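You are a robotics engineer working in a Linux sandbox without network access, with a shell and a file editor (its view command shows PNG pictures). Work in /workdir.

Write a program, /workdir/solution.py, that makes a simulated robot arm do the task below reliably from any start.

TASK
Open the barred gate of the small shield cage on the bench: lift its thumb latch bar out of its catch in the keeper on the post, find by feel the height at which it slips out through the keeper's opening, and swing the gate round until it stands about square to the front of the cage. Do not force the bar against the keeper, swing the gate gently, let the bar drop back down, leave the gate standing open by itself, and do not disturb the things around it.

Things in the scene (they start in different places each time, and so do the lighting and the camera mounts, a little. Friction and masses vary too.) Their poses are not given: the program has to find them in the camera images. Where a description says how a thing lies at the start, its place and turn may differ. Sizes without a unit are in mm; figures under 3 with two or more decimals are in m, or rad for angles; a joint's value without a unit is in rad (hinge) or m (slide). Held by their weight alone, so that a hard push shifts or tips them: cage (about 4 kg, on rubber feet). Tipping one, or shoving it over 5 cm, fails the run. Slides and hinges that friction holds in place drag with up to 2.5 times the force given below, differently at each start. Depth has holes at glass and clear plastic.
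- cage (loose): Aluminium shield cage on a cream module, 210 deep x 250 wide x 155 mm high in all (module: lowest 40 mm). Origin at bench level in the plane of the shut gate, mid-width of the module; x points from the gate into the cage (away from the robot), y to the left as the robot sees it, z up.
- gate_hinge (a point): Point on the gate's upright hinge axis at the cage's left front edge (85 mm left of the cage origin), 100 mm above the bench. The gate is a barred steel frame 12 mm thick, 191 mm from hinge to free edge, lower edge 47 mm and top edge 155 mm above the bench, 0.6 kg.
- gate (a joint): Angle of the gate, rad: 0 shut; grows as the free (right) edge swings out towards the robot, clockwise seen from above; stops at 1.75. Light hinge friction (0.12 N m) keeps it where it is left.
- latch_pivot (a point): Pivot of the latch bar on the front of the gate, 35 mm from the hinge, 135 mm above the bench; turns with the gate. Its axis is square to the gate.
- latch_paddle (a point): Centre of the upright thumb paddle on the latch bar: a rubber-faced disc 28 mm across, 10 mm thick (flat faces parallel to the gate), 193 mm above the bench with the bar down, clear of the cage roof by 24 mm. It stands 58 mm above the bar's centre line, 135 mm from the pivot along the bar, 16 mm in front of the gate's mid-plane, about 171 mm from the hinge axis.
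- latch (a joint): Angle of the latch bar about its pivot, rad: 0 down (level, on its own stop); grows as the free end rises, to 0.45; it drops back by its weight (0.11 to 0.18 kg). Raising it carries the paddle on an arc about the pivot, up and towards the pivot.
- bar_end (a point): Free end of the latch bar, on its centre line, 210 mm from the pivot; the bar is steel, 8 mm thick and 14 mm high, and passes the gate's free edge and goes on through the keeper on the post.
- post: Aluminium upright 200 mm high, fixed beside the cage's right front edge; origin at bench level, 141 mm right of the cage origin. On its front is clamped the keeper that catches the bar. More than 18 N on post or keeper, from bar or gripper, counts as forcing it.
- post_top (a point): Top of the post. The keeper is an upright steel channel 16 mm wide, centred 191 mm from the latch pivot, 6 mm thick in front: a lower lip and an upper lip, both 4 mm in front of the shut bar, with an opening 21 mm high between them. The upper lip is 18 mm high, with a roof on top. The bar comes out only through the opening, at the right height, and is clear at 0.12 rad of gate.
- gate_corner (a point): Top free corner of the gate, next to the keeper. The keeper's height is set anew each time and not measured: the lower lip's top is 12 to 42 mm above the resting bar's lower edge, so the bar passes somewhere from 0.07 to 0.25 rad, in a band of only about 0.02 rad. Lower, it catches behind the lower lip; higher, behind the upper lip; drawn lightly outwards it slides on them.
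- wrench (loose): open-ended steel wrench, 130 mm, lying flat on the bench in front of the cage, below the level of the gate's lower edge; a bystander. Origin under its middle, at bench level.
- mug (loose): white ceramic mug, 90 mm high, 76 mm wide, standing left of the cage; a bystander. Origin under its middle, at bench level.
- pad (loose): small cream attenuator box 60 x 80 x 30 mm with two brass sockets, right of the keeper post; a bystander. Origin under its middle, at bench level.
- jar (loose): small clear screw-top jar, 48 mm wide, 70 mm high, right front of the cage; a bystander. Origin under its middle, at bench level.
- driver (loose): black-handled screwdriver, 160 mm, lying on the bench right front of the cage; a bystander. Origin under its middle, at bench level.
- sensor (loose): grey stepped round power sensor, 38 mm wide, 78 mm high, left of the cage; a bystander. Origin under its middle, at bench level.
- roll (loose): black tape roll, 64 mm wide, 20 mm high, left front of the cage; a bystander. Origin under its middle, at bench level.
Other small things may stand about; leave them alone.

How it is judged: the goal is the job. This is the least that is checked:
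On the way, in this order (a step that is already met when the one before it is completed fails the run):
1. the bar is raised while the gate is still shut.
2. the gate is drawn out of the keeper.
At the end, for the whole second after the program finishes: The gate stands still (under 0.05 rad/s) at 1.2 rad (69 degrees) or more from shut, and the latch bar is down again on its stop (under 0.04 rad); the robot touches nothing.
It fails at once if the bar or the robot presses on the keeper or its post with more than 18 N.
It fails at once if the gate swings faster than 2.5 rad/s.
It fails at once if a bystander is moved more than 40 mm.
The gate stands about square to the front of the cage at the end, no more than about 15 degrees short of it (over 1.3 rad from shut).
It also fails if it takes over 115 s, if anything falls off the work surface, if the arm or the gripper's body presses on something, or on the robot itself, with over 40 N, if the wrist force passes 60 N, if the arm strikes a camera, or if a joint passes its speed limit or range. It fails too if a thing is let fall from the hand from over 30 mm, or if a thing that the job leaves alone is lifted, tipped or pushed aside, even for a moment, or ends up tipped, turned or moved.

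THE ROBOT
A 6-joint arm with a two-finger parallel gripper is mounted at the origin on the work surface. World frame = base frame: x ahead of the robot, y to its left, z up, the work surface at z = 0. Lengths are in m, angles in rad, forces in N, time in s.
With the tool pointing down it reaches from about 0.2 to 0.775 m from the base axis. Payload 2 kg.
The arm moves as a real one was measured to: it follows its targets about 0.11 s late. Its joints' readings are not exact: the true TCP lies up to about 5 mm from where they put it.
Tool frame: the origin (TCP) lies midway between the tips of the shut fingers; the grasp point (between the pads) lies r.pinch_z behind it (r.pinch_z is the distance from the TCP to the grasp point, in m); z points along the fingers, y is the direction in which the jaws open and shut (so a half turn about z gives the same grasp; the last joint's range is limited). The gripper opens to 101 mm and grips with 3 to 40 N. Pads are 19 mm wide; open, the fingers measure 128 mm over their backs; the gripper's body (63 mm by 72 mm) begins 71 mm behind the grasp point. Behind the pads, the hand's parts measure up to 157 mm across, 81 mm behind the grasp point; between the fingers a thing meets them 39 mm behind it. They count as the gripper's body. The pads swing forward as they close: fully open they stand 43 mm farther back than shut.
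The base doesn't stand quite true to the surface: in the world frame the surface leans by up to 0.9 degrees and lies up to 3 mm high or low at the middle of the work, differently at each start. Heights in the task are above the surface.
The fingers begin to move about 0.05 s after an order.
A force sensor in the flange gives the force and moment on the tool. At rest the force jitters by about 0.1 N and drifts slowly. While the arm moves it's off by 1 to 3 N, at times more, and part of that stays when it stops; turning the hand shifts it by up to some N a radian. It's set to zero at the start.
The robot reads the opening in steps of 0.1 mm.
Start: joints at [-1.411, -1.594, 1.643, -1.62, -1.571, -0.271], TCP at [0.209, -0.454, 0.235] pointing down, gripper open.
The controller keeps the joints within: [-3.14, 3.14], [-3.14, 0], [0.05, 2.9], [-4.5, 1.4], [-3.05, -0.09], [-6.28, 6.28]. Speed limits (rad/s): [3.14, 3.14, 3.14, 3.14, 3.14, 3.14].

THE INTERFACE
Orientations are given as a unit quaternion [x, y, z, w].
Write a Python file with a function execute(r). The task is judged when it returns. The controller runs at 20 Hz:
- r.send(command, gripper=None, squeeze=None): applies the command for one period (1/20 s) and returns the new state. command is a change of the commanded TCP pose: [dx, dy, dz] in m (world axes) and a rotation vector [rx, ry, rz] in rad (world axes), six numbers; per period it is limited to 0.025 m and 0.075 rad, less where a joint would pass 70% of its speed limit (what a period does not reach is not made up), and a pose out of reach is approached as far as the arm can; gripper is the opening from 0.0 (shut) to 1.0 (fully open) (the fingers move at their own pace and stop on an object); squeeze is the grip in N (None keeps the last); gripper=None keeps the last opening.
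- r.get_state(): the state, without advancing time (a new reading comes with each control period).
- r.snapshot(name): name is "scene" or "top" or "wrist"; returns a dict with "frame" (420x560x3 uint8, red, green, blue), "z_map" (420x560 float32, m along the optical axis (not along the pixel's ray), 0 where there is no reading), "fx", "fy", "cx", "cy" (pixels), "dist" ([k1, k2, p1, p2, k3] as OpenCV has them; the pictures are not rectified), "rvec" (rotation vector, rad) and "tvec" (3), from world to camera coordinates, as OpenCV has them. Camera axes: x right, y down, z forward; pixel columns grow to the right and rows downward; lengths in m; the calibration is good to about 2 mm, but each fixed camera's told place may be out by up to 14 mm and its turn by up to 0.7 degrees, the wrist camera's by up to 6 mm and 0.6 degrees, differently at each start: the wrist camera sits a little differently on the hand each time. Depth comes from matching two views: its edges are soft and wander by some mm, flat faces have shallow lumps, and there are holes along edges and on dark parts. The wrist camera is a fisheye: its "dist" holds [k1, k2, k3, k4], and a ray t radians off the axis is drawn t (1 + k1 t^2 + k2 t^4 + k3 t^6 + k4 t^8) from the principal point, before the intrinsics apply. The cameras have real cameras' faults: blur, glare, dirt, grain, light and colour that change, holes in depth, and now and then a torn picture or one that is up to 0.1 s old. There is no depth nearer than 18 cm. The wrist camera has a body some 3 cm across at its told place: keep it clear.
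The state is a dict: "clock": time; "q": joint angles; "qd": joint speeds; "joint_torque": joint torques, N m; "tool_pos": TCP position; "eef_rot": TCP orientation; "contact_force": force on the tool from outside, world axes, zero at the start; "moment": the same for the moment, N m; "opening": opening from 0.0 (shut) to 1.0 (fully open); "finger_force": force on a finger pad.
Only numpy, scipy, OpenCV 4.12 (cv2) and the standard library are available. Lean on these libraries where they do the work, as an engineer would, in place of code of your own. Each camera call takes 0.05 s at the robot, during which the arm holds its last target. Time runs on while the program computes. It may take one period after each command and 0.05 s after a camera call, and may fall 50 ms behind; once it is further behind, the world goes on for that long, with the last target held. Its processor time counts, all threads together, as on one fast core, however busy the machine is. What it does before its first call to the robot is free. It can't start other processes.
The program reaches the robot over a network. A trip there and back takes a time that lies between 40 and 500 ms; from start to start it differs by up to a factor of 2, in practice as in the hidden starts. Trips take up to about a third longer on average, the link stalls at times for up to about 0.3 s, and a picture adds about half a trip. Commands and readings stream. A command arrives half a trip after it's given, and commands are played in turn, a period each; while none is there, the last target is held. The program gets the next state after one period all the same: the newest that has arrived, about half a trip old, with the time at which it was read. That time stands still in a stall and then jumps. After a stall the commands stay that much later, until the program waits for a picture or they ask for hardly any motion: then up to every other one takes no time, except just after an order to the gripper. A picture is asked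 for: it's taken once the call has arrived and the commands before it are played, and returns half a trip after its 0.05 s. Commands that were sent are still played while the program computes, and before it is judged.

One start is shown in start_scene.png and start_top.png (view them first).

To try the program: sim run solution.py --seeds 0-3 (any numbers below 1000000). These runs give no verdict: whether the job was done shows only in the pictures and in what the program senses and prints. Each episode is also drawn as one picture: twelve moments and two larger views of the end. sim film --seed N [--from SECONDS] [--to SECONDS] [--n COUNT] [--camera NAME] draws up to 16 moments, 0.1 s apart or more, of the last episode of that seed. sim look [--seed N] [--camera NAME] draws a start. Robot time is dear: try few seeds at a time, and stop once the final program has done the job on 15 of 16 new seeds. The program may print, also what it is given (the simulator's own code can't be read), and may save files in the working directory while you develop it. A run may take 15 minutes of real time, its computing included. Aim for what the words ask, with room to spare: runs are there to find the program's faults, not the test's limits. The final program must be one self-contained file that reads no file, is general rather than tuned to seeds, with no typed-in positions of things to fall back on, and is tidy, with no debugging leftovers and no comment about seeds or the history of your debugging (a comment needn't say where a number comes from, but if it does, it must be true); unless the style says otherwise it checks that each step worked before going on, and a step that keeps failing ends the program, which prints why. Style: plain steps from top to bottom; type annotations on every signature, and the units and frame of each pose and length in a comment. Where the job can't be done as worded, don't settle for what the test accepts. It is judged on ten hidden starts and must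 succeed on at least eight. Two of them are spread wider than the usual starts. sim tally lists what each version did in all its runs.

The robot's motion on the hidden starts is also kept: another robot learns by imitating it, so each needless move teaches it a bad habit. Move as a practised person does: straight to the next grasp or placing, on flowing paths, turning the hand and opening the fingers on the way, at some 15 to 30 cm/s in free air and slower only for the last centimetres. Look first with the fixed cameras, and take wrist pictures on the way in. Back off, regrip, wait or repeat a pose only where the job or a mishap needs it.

View /workdir/start_scene.png

View /workdir/start_top.png

```bash
cd /workdir; ls -la; sim --help; sim run --help; sim look --help; sim film --help; nproc; python3 -c "import matplotlib; print(matplotlib.__version__)"
```

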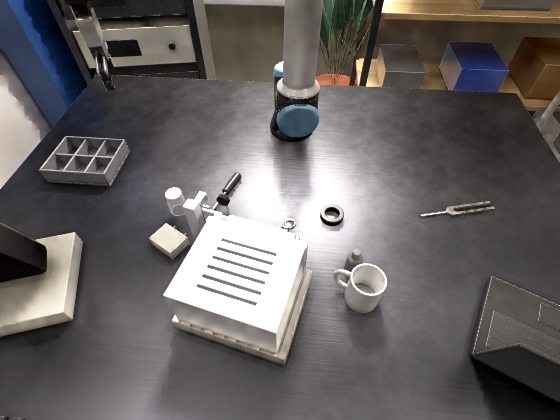

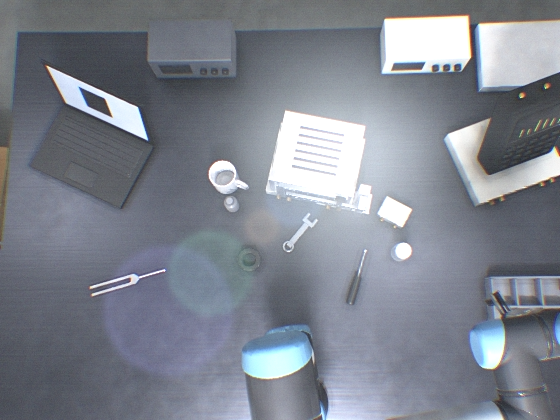

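```text
total 664
drwxr-xr-x  3 agent agent   4096 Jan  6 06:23 .
drwxr-xr-x 23 root  root    4096 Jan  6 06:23 ..
drwxr-xr-x  2 agent agent   4096 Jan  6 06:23 pics
-rw-r--r--  1 agent agent 316112 Jan  1  1970 start_scene.png
-rw-r--r--  1 agent agent 347940 Jan  1  1970 start_top.png
usage: sim [-h] {run,look,film,tally} ...

positional arguments:
  {run,look,film,tally}

options:
  -h, --help            show this help message and exit
usage: sim run [-h] [--seeds SEEDS] [--film] program

positional arguments:
  program

options:
  -h, --help     show this help message and exit
  --seeds SEEDS
  --film
usage: sim look [-h] [--seed SEED] [--camera CAMERA]

options:
  -h, --help       show this help message and exit
  --seed SEED
  --camera CAMERA
usage: sim film [-h] [--seed SEED] [--from START] [--to STOP] [--n N]
                [--camera CAMERA]

options:
  -h, --help       show this help message and exit
  --seed SEED
  --from START
  --to STOP
  --n N
  --camera CAMERA
4
Traceback (most recent call last):
  File "<string>", line 1, in <module>
    import matplotlib; print(matplotlib.__version__)
    ^^^^^^^^^^^^^^^^^
ModuleNotFoundError: No module named 'matplotlib'
```

```bash
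cd /workdir; mkdir -p data; cat > probe.py <<'E'
import pickle, time, numpy as np, os
def execute(r):
    s=r.get_state(); print(s, r.pinch_z, [a for a in dir(r) if not a.startswith('_')])
    d={'state':s}
    for n in ('top','scene','wrist'):
        d[n]=r.snapshot(n); print(n, r.get_state()['clock'], {k:v for k,v in d[n].items() if k not in('frame','z_map')})
    k=len(os.listdir('data'))
    pickle.dump(d,open(f'data/p{k}.pkl','wb'))
E
sim run probe.py --seeds 0-3; ls data pics; sim look --seed 1 --camera wrist
```

```text
seed 0: ran (2.65 s)
  peaks (forces smoothed over 0.04 s; joint_speed as a share of its limit): {'wrist_N': 0.04, 'joint_speed': 0.0}
  printed:
    {'clock': 0.0, 'q': array([-1.411308, -1.593912,  1.643424, -1.6203  , -1.5708  , -0.271332]), 'qd': array([ 0.00109618, -0.00117651, -0.00347062, -0.00091637, -0.00295511,
            0.00013913]), 'joint_torque': array([-1.07195579e-01, -2.08518135e+01, -2.25411959e+01, -2.48005901e+00,
           -1.22106426e-02,  2.09115554e-02]), 'tool_pos': array([ 0.20879737, -0.45429947,  0.23498785]), 'eef_rot': array([ 8.41907451e-01, -5.39621946e-01, -4.14404868e-06, -1.87985312e-06]), 'contact_force': array([0., 0., 0.]), 'moment': array([-5.11991559e-05, -7.20388480e-04,  4.35770483e-04]), 'finger_force': 0.0, 'opening': 1.0} 0.015 ['Unreachable', 'get_state', 'pinch_z', 'send', 'snapshot']
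    top 0.2667 {'fx': 525.4375, 'fy': 525.4375, 'cx': 290.52500000000003, 'cy': 213.35, 'dist': array([0.0734, 0.    , 0.    , 0.    , 0.    ]), 'rvec': array([ 2.07638642, -2.13796216,  0.21280958]), 'tvec': array([0.0081917 , 0.52893222, 1.39749356])}
    scene 0.775 {'fx': 335.42249999999996, 'fy': 335.1425, 'cx': 276.02625, 'cy': 216.99, 'dist': array([0., 0., 0., 0., 0.]), 'rvec': array([ 1.74957376,  1.92981235, -0.64681016]), 'tvec': array([ 0.03468436, -0.30044576,  1.20278214])}
    wrist 1.1917 {'fx': 207.41875000000002, 'fy': 207.9, 'cx': 279.5, 'cy': 209.5, 'dist': array([0.3497, 0.0012, 0.    , 0.    ]), 'rvec': array([-0.63497698,  2.90611204,  0.66202859]), 'tvec': array([-0.02386204,  0.36367634,  0.62866401])}
seed 1: ran (2.28 s)
  peaks (forces smoothed over 0.04 s; joint_speed as a share of its limit): {'wrist_N': 0.03, 'joint_speed': 0.0}
  printed:
    {'clock': 0.0, 'q': array([-1.411296, -1.593888,  1.6434  , -1.620312, -1.5708  , -0.271296]), 'qd': array([-0.00114439,  0.00036648, -0.00263977, -0.00048156,  0.0033214 ,
            0.00281709]), 'joint_torque': array([  0.30646342, -21.21908588, -22.49560171,  -2.46008278,
             0.0683348 ,   0.04849143]), 'tool_pos': array([ 0.20880508, -0.45431098,  0.23498929]), 'eef_rot': array([ 8.41900975e-01, -5.39632049e-01, -1.45110552e-07,  2.59329150e-06]), 'contact_force': array([0., 0., 0.]), 'moment': array([0.00834971, 0.00556615, 0.00314626]), 'finger_force': 0.0, 'opening': 1.0} 0.015 ['Unreachable', 'get_state', 'pinch_z', 'send', 'snapshot']
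    top 0.25 {'fx': 525.4375, 'fy': 525.4375, 'cx': 290.52500000000003, 'cy': 213.35, 'dist': array([0.0734, 0.    , 0.    , 0.    , 0.    ]), 'rvec': array([ 2.06900028, -2.14912359,  0.20604266]), 'tvec': array([0.04064219, 0.51494797, 1.41706765])}
    scene 0.5417 {'fx': 335.42249999999996, 'fy': 335.1425, 'cx': 276.02625, 'cy': 216.99, 'dist': array([0., 0., 0., 0., 0.]), 'rvec': array([ 1.78418814,  1.84766287, -0.66432781]), 'tvec': array([-0.00313248, -0.30614589,  1.17986406])}
    wrist 0.85 {'fx': 207.41875000000002, 'fy': 207.9, 'cx': 279.5, 'cy': 209.5, 'dist': array([0.3497, 0.0012, 0.    , 0.    ]), 'rvec': array([-0.63497719,  2.90611204,  0.66202849]), 'tvec': array([-0.02386615,  0.36367674,  0.62866095])}
seed 2: ran (2.45 s)
  peaks (forces smoothed over 0.04 s; joint_speed as a share of its limit): {'wrist_N': 0.02, 'joint_speed': 0.0}
  printed:
    {'clock': 0.0, 'q': array([-1.411272, -1.593888,  1.643412, -1.6203  , -1.570812, -0.271284]), 'qd': array([-0.00090711, -0.00135176,  0.00213855,  0.0010485 ,  0.001962  ,
           -0.00230501]), 'joint_torque': array([-2.00445969e-01, -2.08989443e+01, -2.25465702e+01, -2.48365790e+00,
           -1.30092956e-02, -3.74955410e-02]), 'tool_pos': array([ 0.20881072, -0.45429847,  0.23498219]), 'eef_rot': array([ 8.41904213e-01, -5.39626997e-01, -1.26161646e-05, -2.35358848e-06]), 'contact_force': array([0., 0., 0.]), 'moment': array([-0.00012818,  0.00121303,  0.00091474]), 'finger_force': 0.0, 'opening': 1.0} 0.015 ['Unreachable', 'get_state', 'pinch_z', 'send', 'snapshot']
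    top 0.2917 {'fx': 525.4375, 'fy': 525.4375, 'cx': 290.52500000000003, 'cy': 213.35, 'dist': array([0.0734, 0.    , 0.    , 0.    , 0.    ]), 'rvec': array([ 2.01141702, -2.19426367,  0.2315507 ]), 'tvec': array([0.04247566, 0.53409624, 1.41933465])}
    scene 0.6667 {'fx': 335.42249999999996, 'fy': 335.1425, 'cx': 276.02625, 'cy': 216.99, 'dist': array([0., 0., 0., 0., 0.]), 'rvec': array([ 1.74145149,  1.94425978, -0.67560651]), 'tvec': array([ 0.05542975, -0.31921452,  1.1947147 ])}
    wrist 1.0417 {'fx': 207.41875000000002, 'fy': 207.9, 'cx': 279.5, 'cy': 209.5, 'dist': array([0.3497, 0.0012, 0.    , 0.    ]), 'rvec': array([-0.63497694,  2.90611217,  0.66202851]), 'tvec': array([-0.0238716 ,  0.36368287,  0.62865929])}
seed 3: ran (2.09 s)
  peaks (forces smoothed over 0.04 s; joint_speed as a share of its limit): {'wrist_N': 0.02, 'joint_speed': 0.0}
  printed:
    {'clock': 0.0, 'q': array([-1.411296, -1.5939  ,  1.6434  , -1.6203  , -1.570776, -0.271296]), 'qd': array([-0.00168839,  0.00158281, -0.00043316,  0.00242963, -0.00136357,
           -0.00174171]), 'joint_torque': array([-3.53665425e-01, -2.13086872e+01, -2.25363724e+01, -2.41165619e+00,
           -7.65103186e-03, -7.51448186e-03]), 'tool_pos': array([ 0.20881221, -0.45430491,  0.23499387]), 'eef_rot': array([ 8.41900975e-01, -5.39632049e-01,  8.80097976e-06, -5.40467500e-06]), 'contact_force': array([0., 0., 0.]), 'moment': array([-0.00657326,  0.00102955,  0.00501097]), 'finger_force': 0.0, 'opening': 1.0} 0.015 ['Unreachable', 'get_state', 'pinch_z', 'send', 'snapshot']
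    top 0.1917 {'fx': 525.4375, 'fy': 525.4375, 'cx': 290.52500000000003, 'cy': 213.35, 'dist': array([0.0734, 0.    , 0.    , 0.    , 0.    ]), 'rvec': array([ 2.13646727, -2.08784237,  0.20876227]), 'tvec': array([0.00165724, 0.50398955, 1.423574  ])}
    scene 0.425 {'fx': 335.42249999999996, 'fy': 335.1425, 'cx': 276.02625, 'cy': 216.99, 'dist': array([0., 0., 0., 0., 0.]), 'rvec': array([ 1.77524264,  1.93225297, -0.66191857]), 'tvec': array([ 0.046966  , -0.32908704,  1.18960651])}
    wrist 0.725 {'fx': 207.41875000000002, 'fy': 207.9, 'cx': 279.5, 'cy': 209.5, 'dist': array([0.3497, 0.0012, 0.    , 0.    ]), 'rvec': array([-0.63497694,  2.90611196,  0.66202871]), 'tvec': array([-0.02386488,  0.36367742,  0.6286623 ])}
4 run
data:
p0.pkl
p1.pkl
p2.pkl
p3.pkl

pics:
picture: /workdir/pics/look_1.png
```

```bash
cd /workdir; cat > viz.py <<'E'
import pickle, numpy as np, cv2
from scipy.spatial.transform import Rotation as R
def cloud(s, fish=False):
    z=s['z_map']; v,u=np.mgrid[:420,:560]
    K=np.array([[s['fx'],0,s['cx']],[0,s['fy'],s['cy']],[0,0,1]])
    px=np.stack([u,v],-1).reshape(-1,1,2).astype(np.float64)
    if len(s['dist'])==4: n=cv2.fisheye.undistortPoints(px,K,np.array(s['dist']))
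    else: n=cv2.undistortPoints(px,K,np.array(s['dist']))
    n=n.reshape(420,560,2)
    pc=np.dstack([n*z[...,None],z])
    Rm=R.from_rotvec(s['rvec']).as_matrix()
    return (pc-s['tvec'])@Rm, z>0
def campos(s):
    return -R.from_rotvec(s['rvec']).as_matrix().T@s['tvec']
def hmap(s,lo=-0.02,hi=0.24):
    P,m=cloud(s); im=cv2.applyColorMap(np.clip((P[...,2]-lo)/(hi-lo)*255,0,255).astype(np.uint8),cv2.COLORMAP_TURBO); im[~m]=0; return im
E
python3 -c "
from viz import *
rows=[]
for k in range(4):
    d=pickle.load(open(f'data/p{k}.pkl','rb'))
    print([campos(d[n]).round(3) for n in ('top','scene','wrist')])
    rows.append(np.hstack([d['top']['frame'][...,::-1],hmap(d['top']),hmap(d['scene'])]))
cv2.imwrite('pics/a.png',np.vstack(rows))
s=d['state'];Rt=R.from_quat(s['eef_rot']).as_matrix();w=d['wrist']
print(Rt.T@(campos(w)-s['tool_pos']), (Rt.T@R.from_rotvec(w['rvec']).as_matrix().T).round(4), Rt)
"
```

View /workdir/pics/a.png

View /workdir/pics/look_1.png

```text
[array([0.207, 0.002, 1.496]), array([0.986, 0.042, 0.742]), array([ 0.228, -0.555,  0.409])]
[array([0.218, 0.013, 1.492]), array([0.994, 0.027, 0.705]), array([ 0.228, -0.555,  0.409])]
[array([0.213, 0.009, 1.502]), array([0.993, 0.051, 0.737]), array([ 0.228, -0.555,  0.409])]
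[array([ 0.227, -0.015,  1.477]), array([0.979, 0.04 , 0.761]), array([ 0.228, -0.555,  0.409])]
[ 0.10002229  0.0245855  -0.17419977] [[-7.000e-04 -9.014e-01 -4.330e-01]
 [ 1.000e+00 -4.000e-04 -9.000e-04]
 [ 7.000e-04 -4.330e-01  9.014e-01]] [[ 4.17616311e-01 -9.08623474e-01 -4.94899093e-06]
 [-9.08623474e-01 -4.17616311e-01  7.63776392e-06]
 [-9.00663092e-06  1.30711454e-06 -1.00000000e+00]]
```

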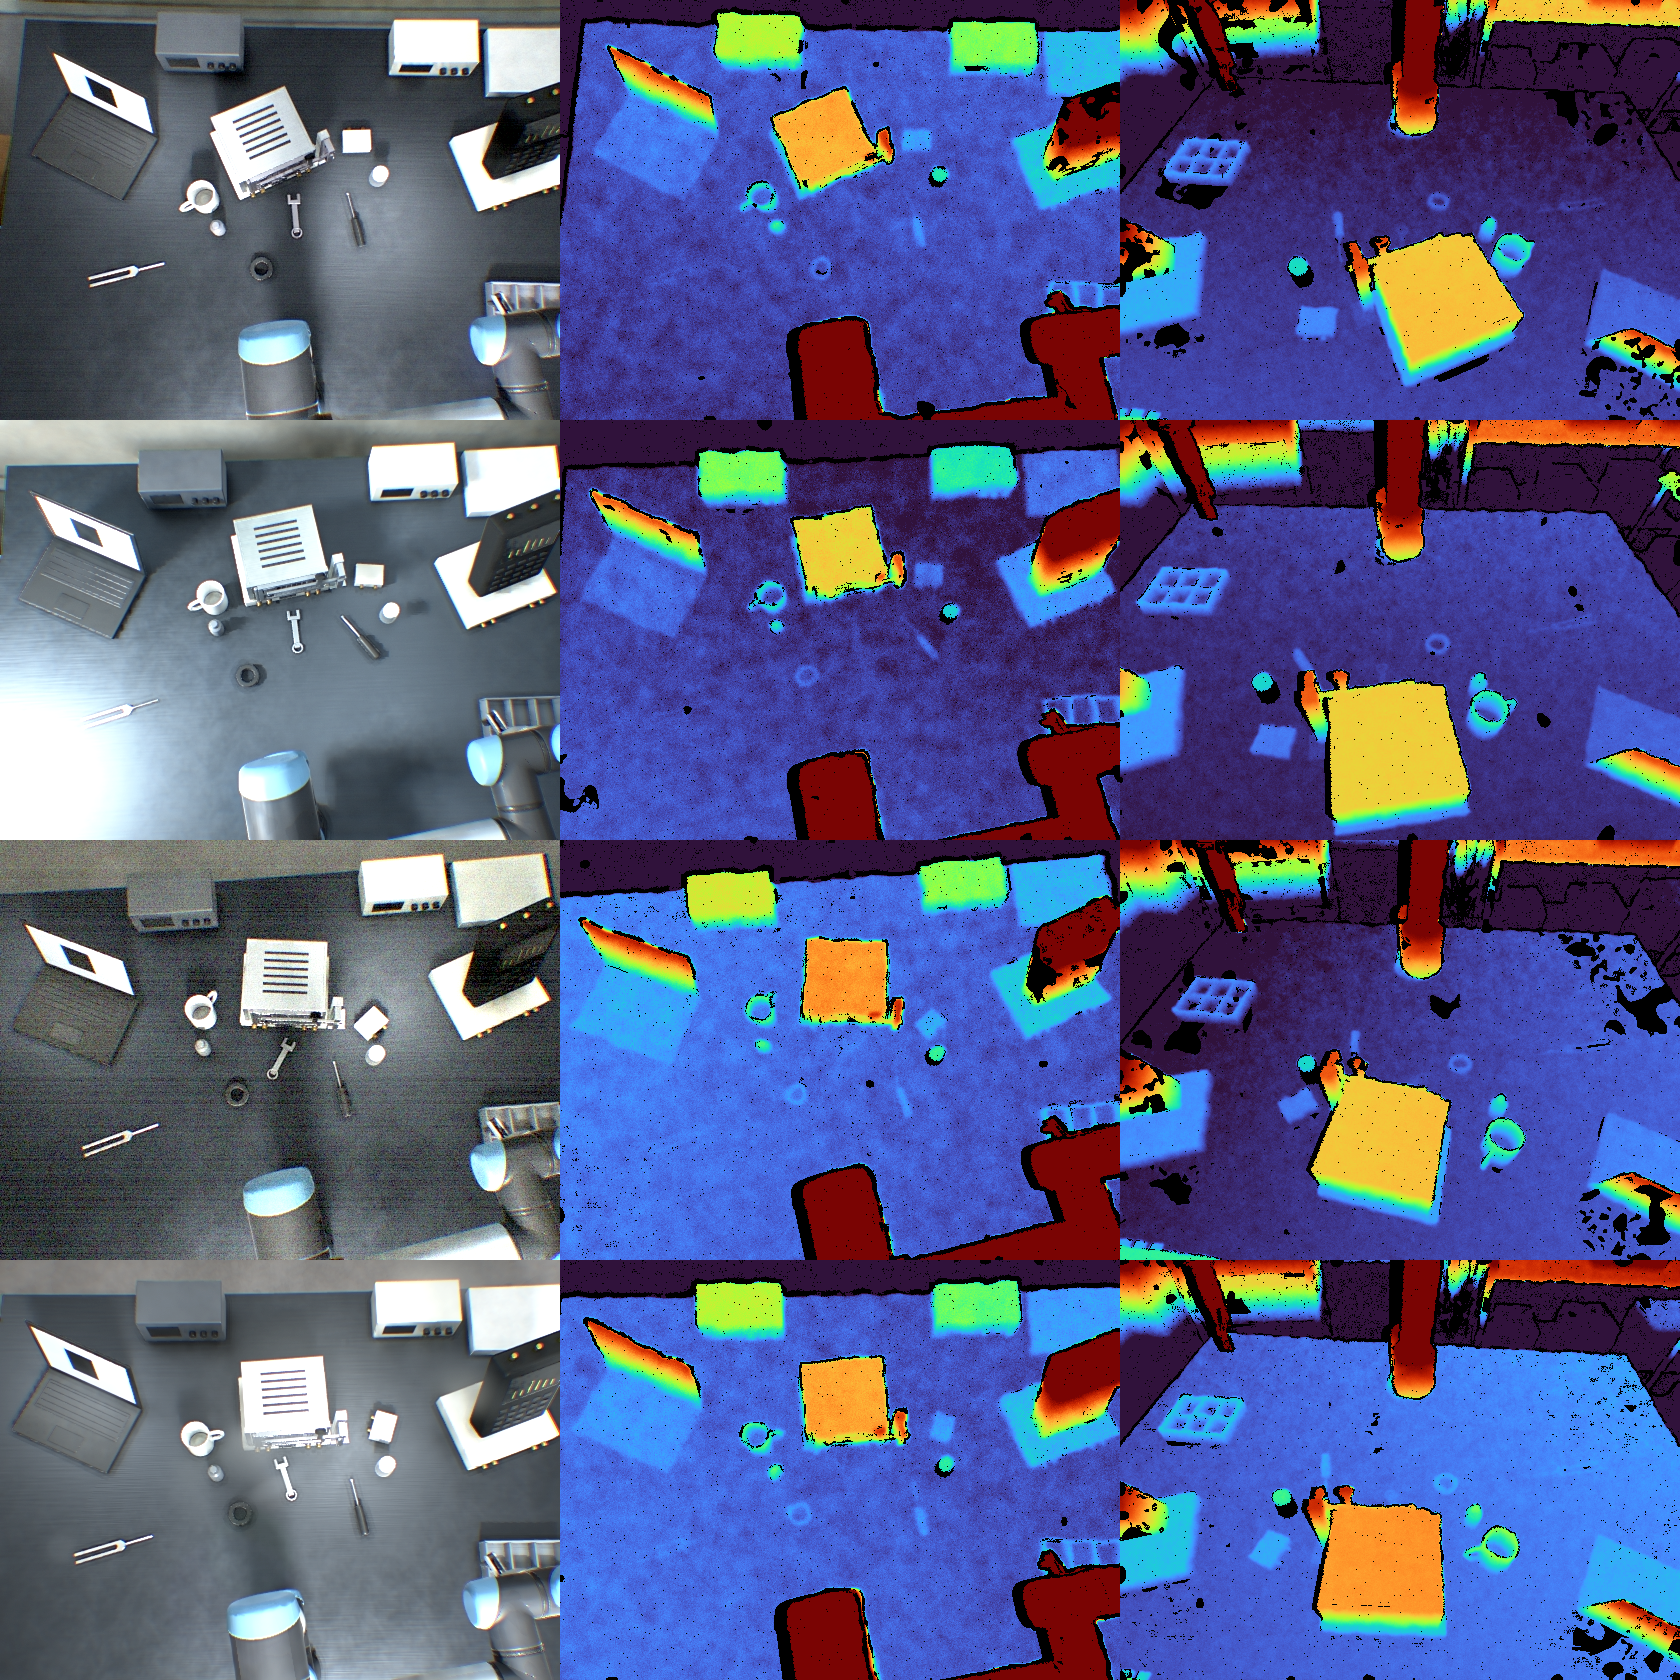

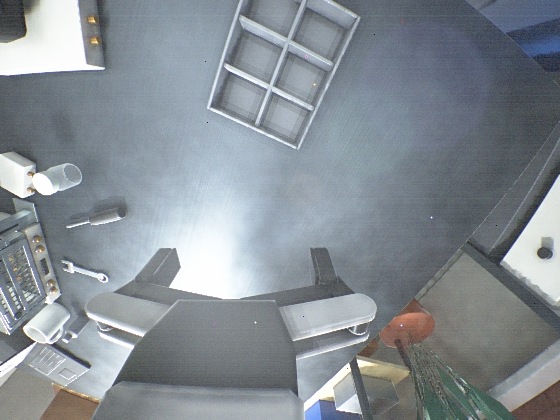

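```bash
cd /workdir; cat > an1.py <<'E'
from viz import *
def plane(P):
    m=np.abs(P[:,2])<0.04
    for t in (0.02,0.01,0.006):
        c=np.linalg.lstsq(np.c_[P[m,:2],np.ones(m.sum())],P[m,2],rcond=None)[0]
        m=np.abs(P[:,2]-P[:,:2]@c[:2]-c[2])<t
    return c
rows=[]
for k in range(4):
    d=pickle.load(open(f'data/p{k}.pkl','rb')); row=[]
    for n in ('top','scene'):
        P,m=cloud(d[n]); col=d[n]['frame'][m]; P=P[m]
        w=(P[:,0]>0.2)&(P[:,0]<0.9)&(abs(P[:,1])<0.4); P=P[w]; col=col[w]
        c=plane(P); h=P[:,2]-P[:,:2]@c[:2]-c[2]
        roof=P[abs(h-0.155)<0.01]
        g=np.zeros((200,200),np.uint8); ij=((roof[:,:2]-[0.2,-0.4])/0.004).astype(int); g[ij[:,0],ij[:,1]]=1
        g=cv2.morphologyEx(g,cv2.MORPH_CLOSE,np.ones((3,3))); g=cv2.morphologyEx(g,cv2.MORPH_OPEN,np.ones((7,7)))
        _,lab,st,_=cv2.connectedComponentsWithStats(g); b=1+np.argmax(st[1:,4])
        rp=roof[lab[ij[:,0],ij[:,1]]==b]
        (cx,cy),(a,bb),ang=cv2.minAreaRect(rp[:,:2].astype(np.float32))
        yaw=np.radians((ang+45)%90-45); Rz=np.array([[np.cos(yaw),-np.sin(yaw)],[np.sin(yaw),np.cos(yaw)]])
        L=(P[:,:2]-[cx,cy])@Rz
        print(k,n,c.round(4),round(cx,4),round(cy,4),np.ptp((rp[:,:2]-[cx,cy])@Rz,axis=0).round(3),np.degrees(yaw).round(1),np.median(h[abs(h-0.155)<0.01]).round(4))
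        im=np.zeros((700,700,3),np.uint8); o=np.argsort(h)
        cm=cv2.applyColorMap(np.clip((h-0.1)/0.12*255,0,255).astype(np.uint8)[:,None],cv2.COLORMAP_TURBO)[:,0]
        for i in o:
            if abs(L[i]).max()<0.175: cv2.circle(im,(int(350-L[i,1]*2000),int(350-L[i,0]*2000)),2,cm[i].tolist(),-1)
        row.append(im)
    rows.append(np.hstack(row))
cv2.imwrite('pics/a.png',np.vstack(rows[:2]))
E
python3 an1.py
```

View /workdir/pics/a.png

```text
0 top [ 0.0117 -0.0035 -0.004 ] 0.693 0.093 [0.212 0.212] 25.3 0.1554
0 scene [ 0.0175  0.0005 -0.0175] 0.6884 0.1024 [0.221 0.227] 25.5 0.1553
1 top [-0.0159  0.0097  0.0003] 0.7354 0.041 [0.214 0.213] 9.9 0.1537
1 scene [-0.0105  0.0053 -0.0034] 0.7464 0.0196 [0.219 0.223] 10.4 0.1552
2 top [0.0072 0.0125 0.0077] 0.724 -0.0067 [0.213 0.214] -7.2 0.1551
2 scene [ 0.0025  0.0215 -0.0071] 0.702 -0.0008 [0.223 0.22 ] -7.0 0.1547
3 top [-0.0034  0.0109  0.0098] 0.7139 0.0023 [0.211 0.215] 5.3 0.1548
3 scene [-0.0084  0.0169  0.0188] 0.7005 0.0012 [0.216 0.22 ] 2.6 0.1551
```

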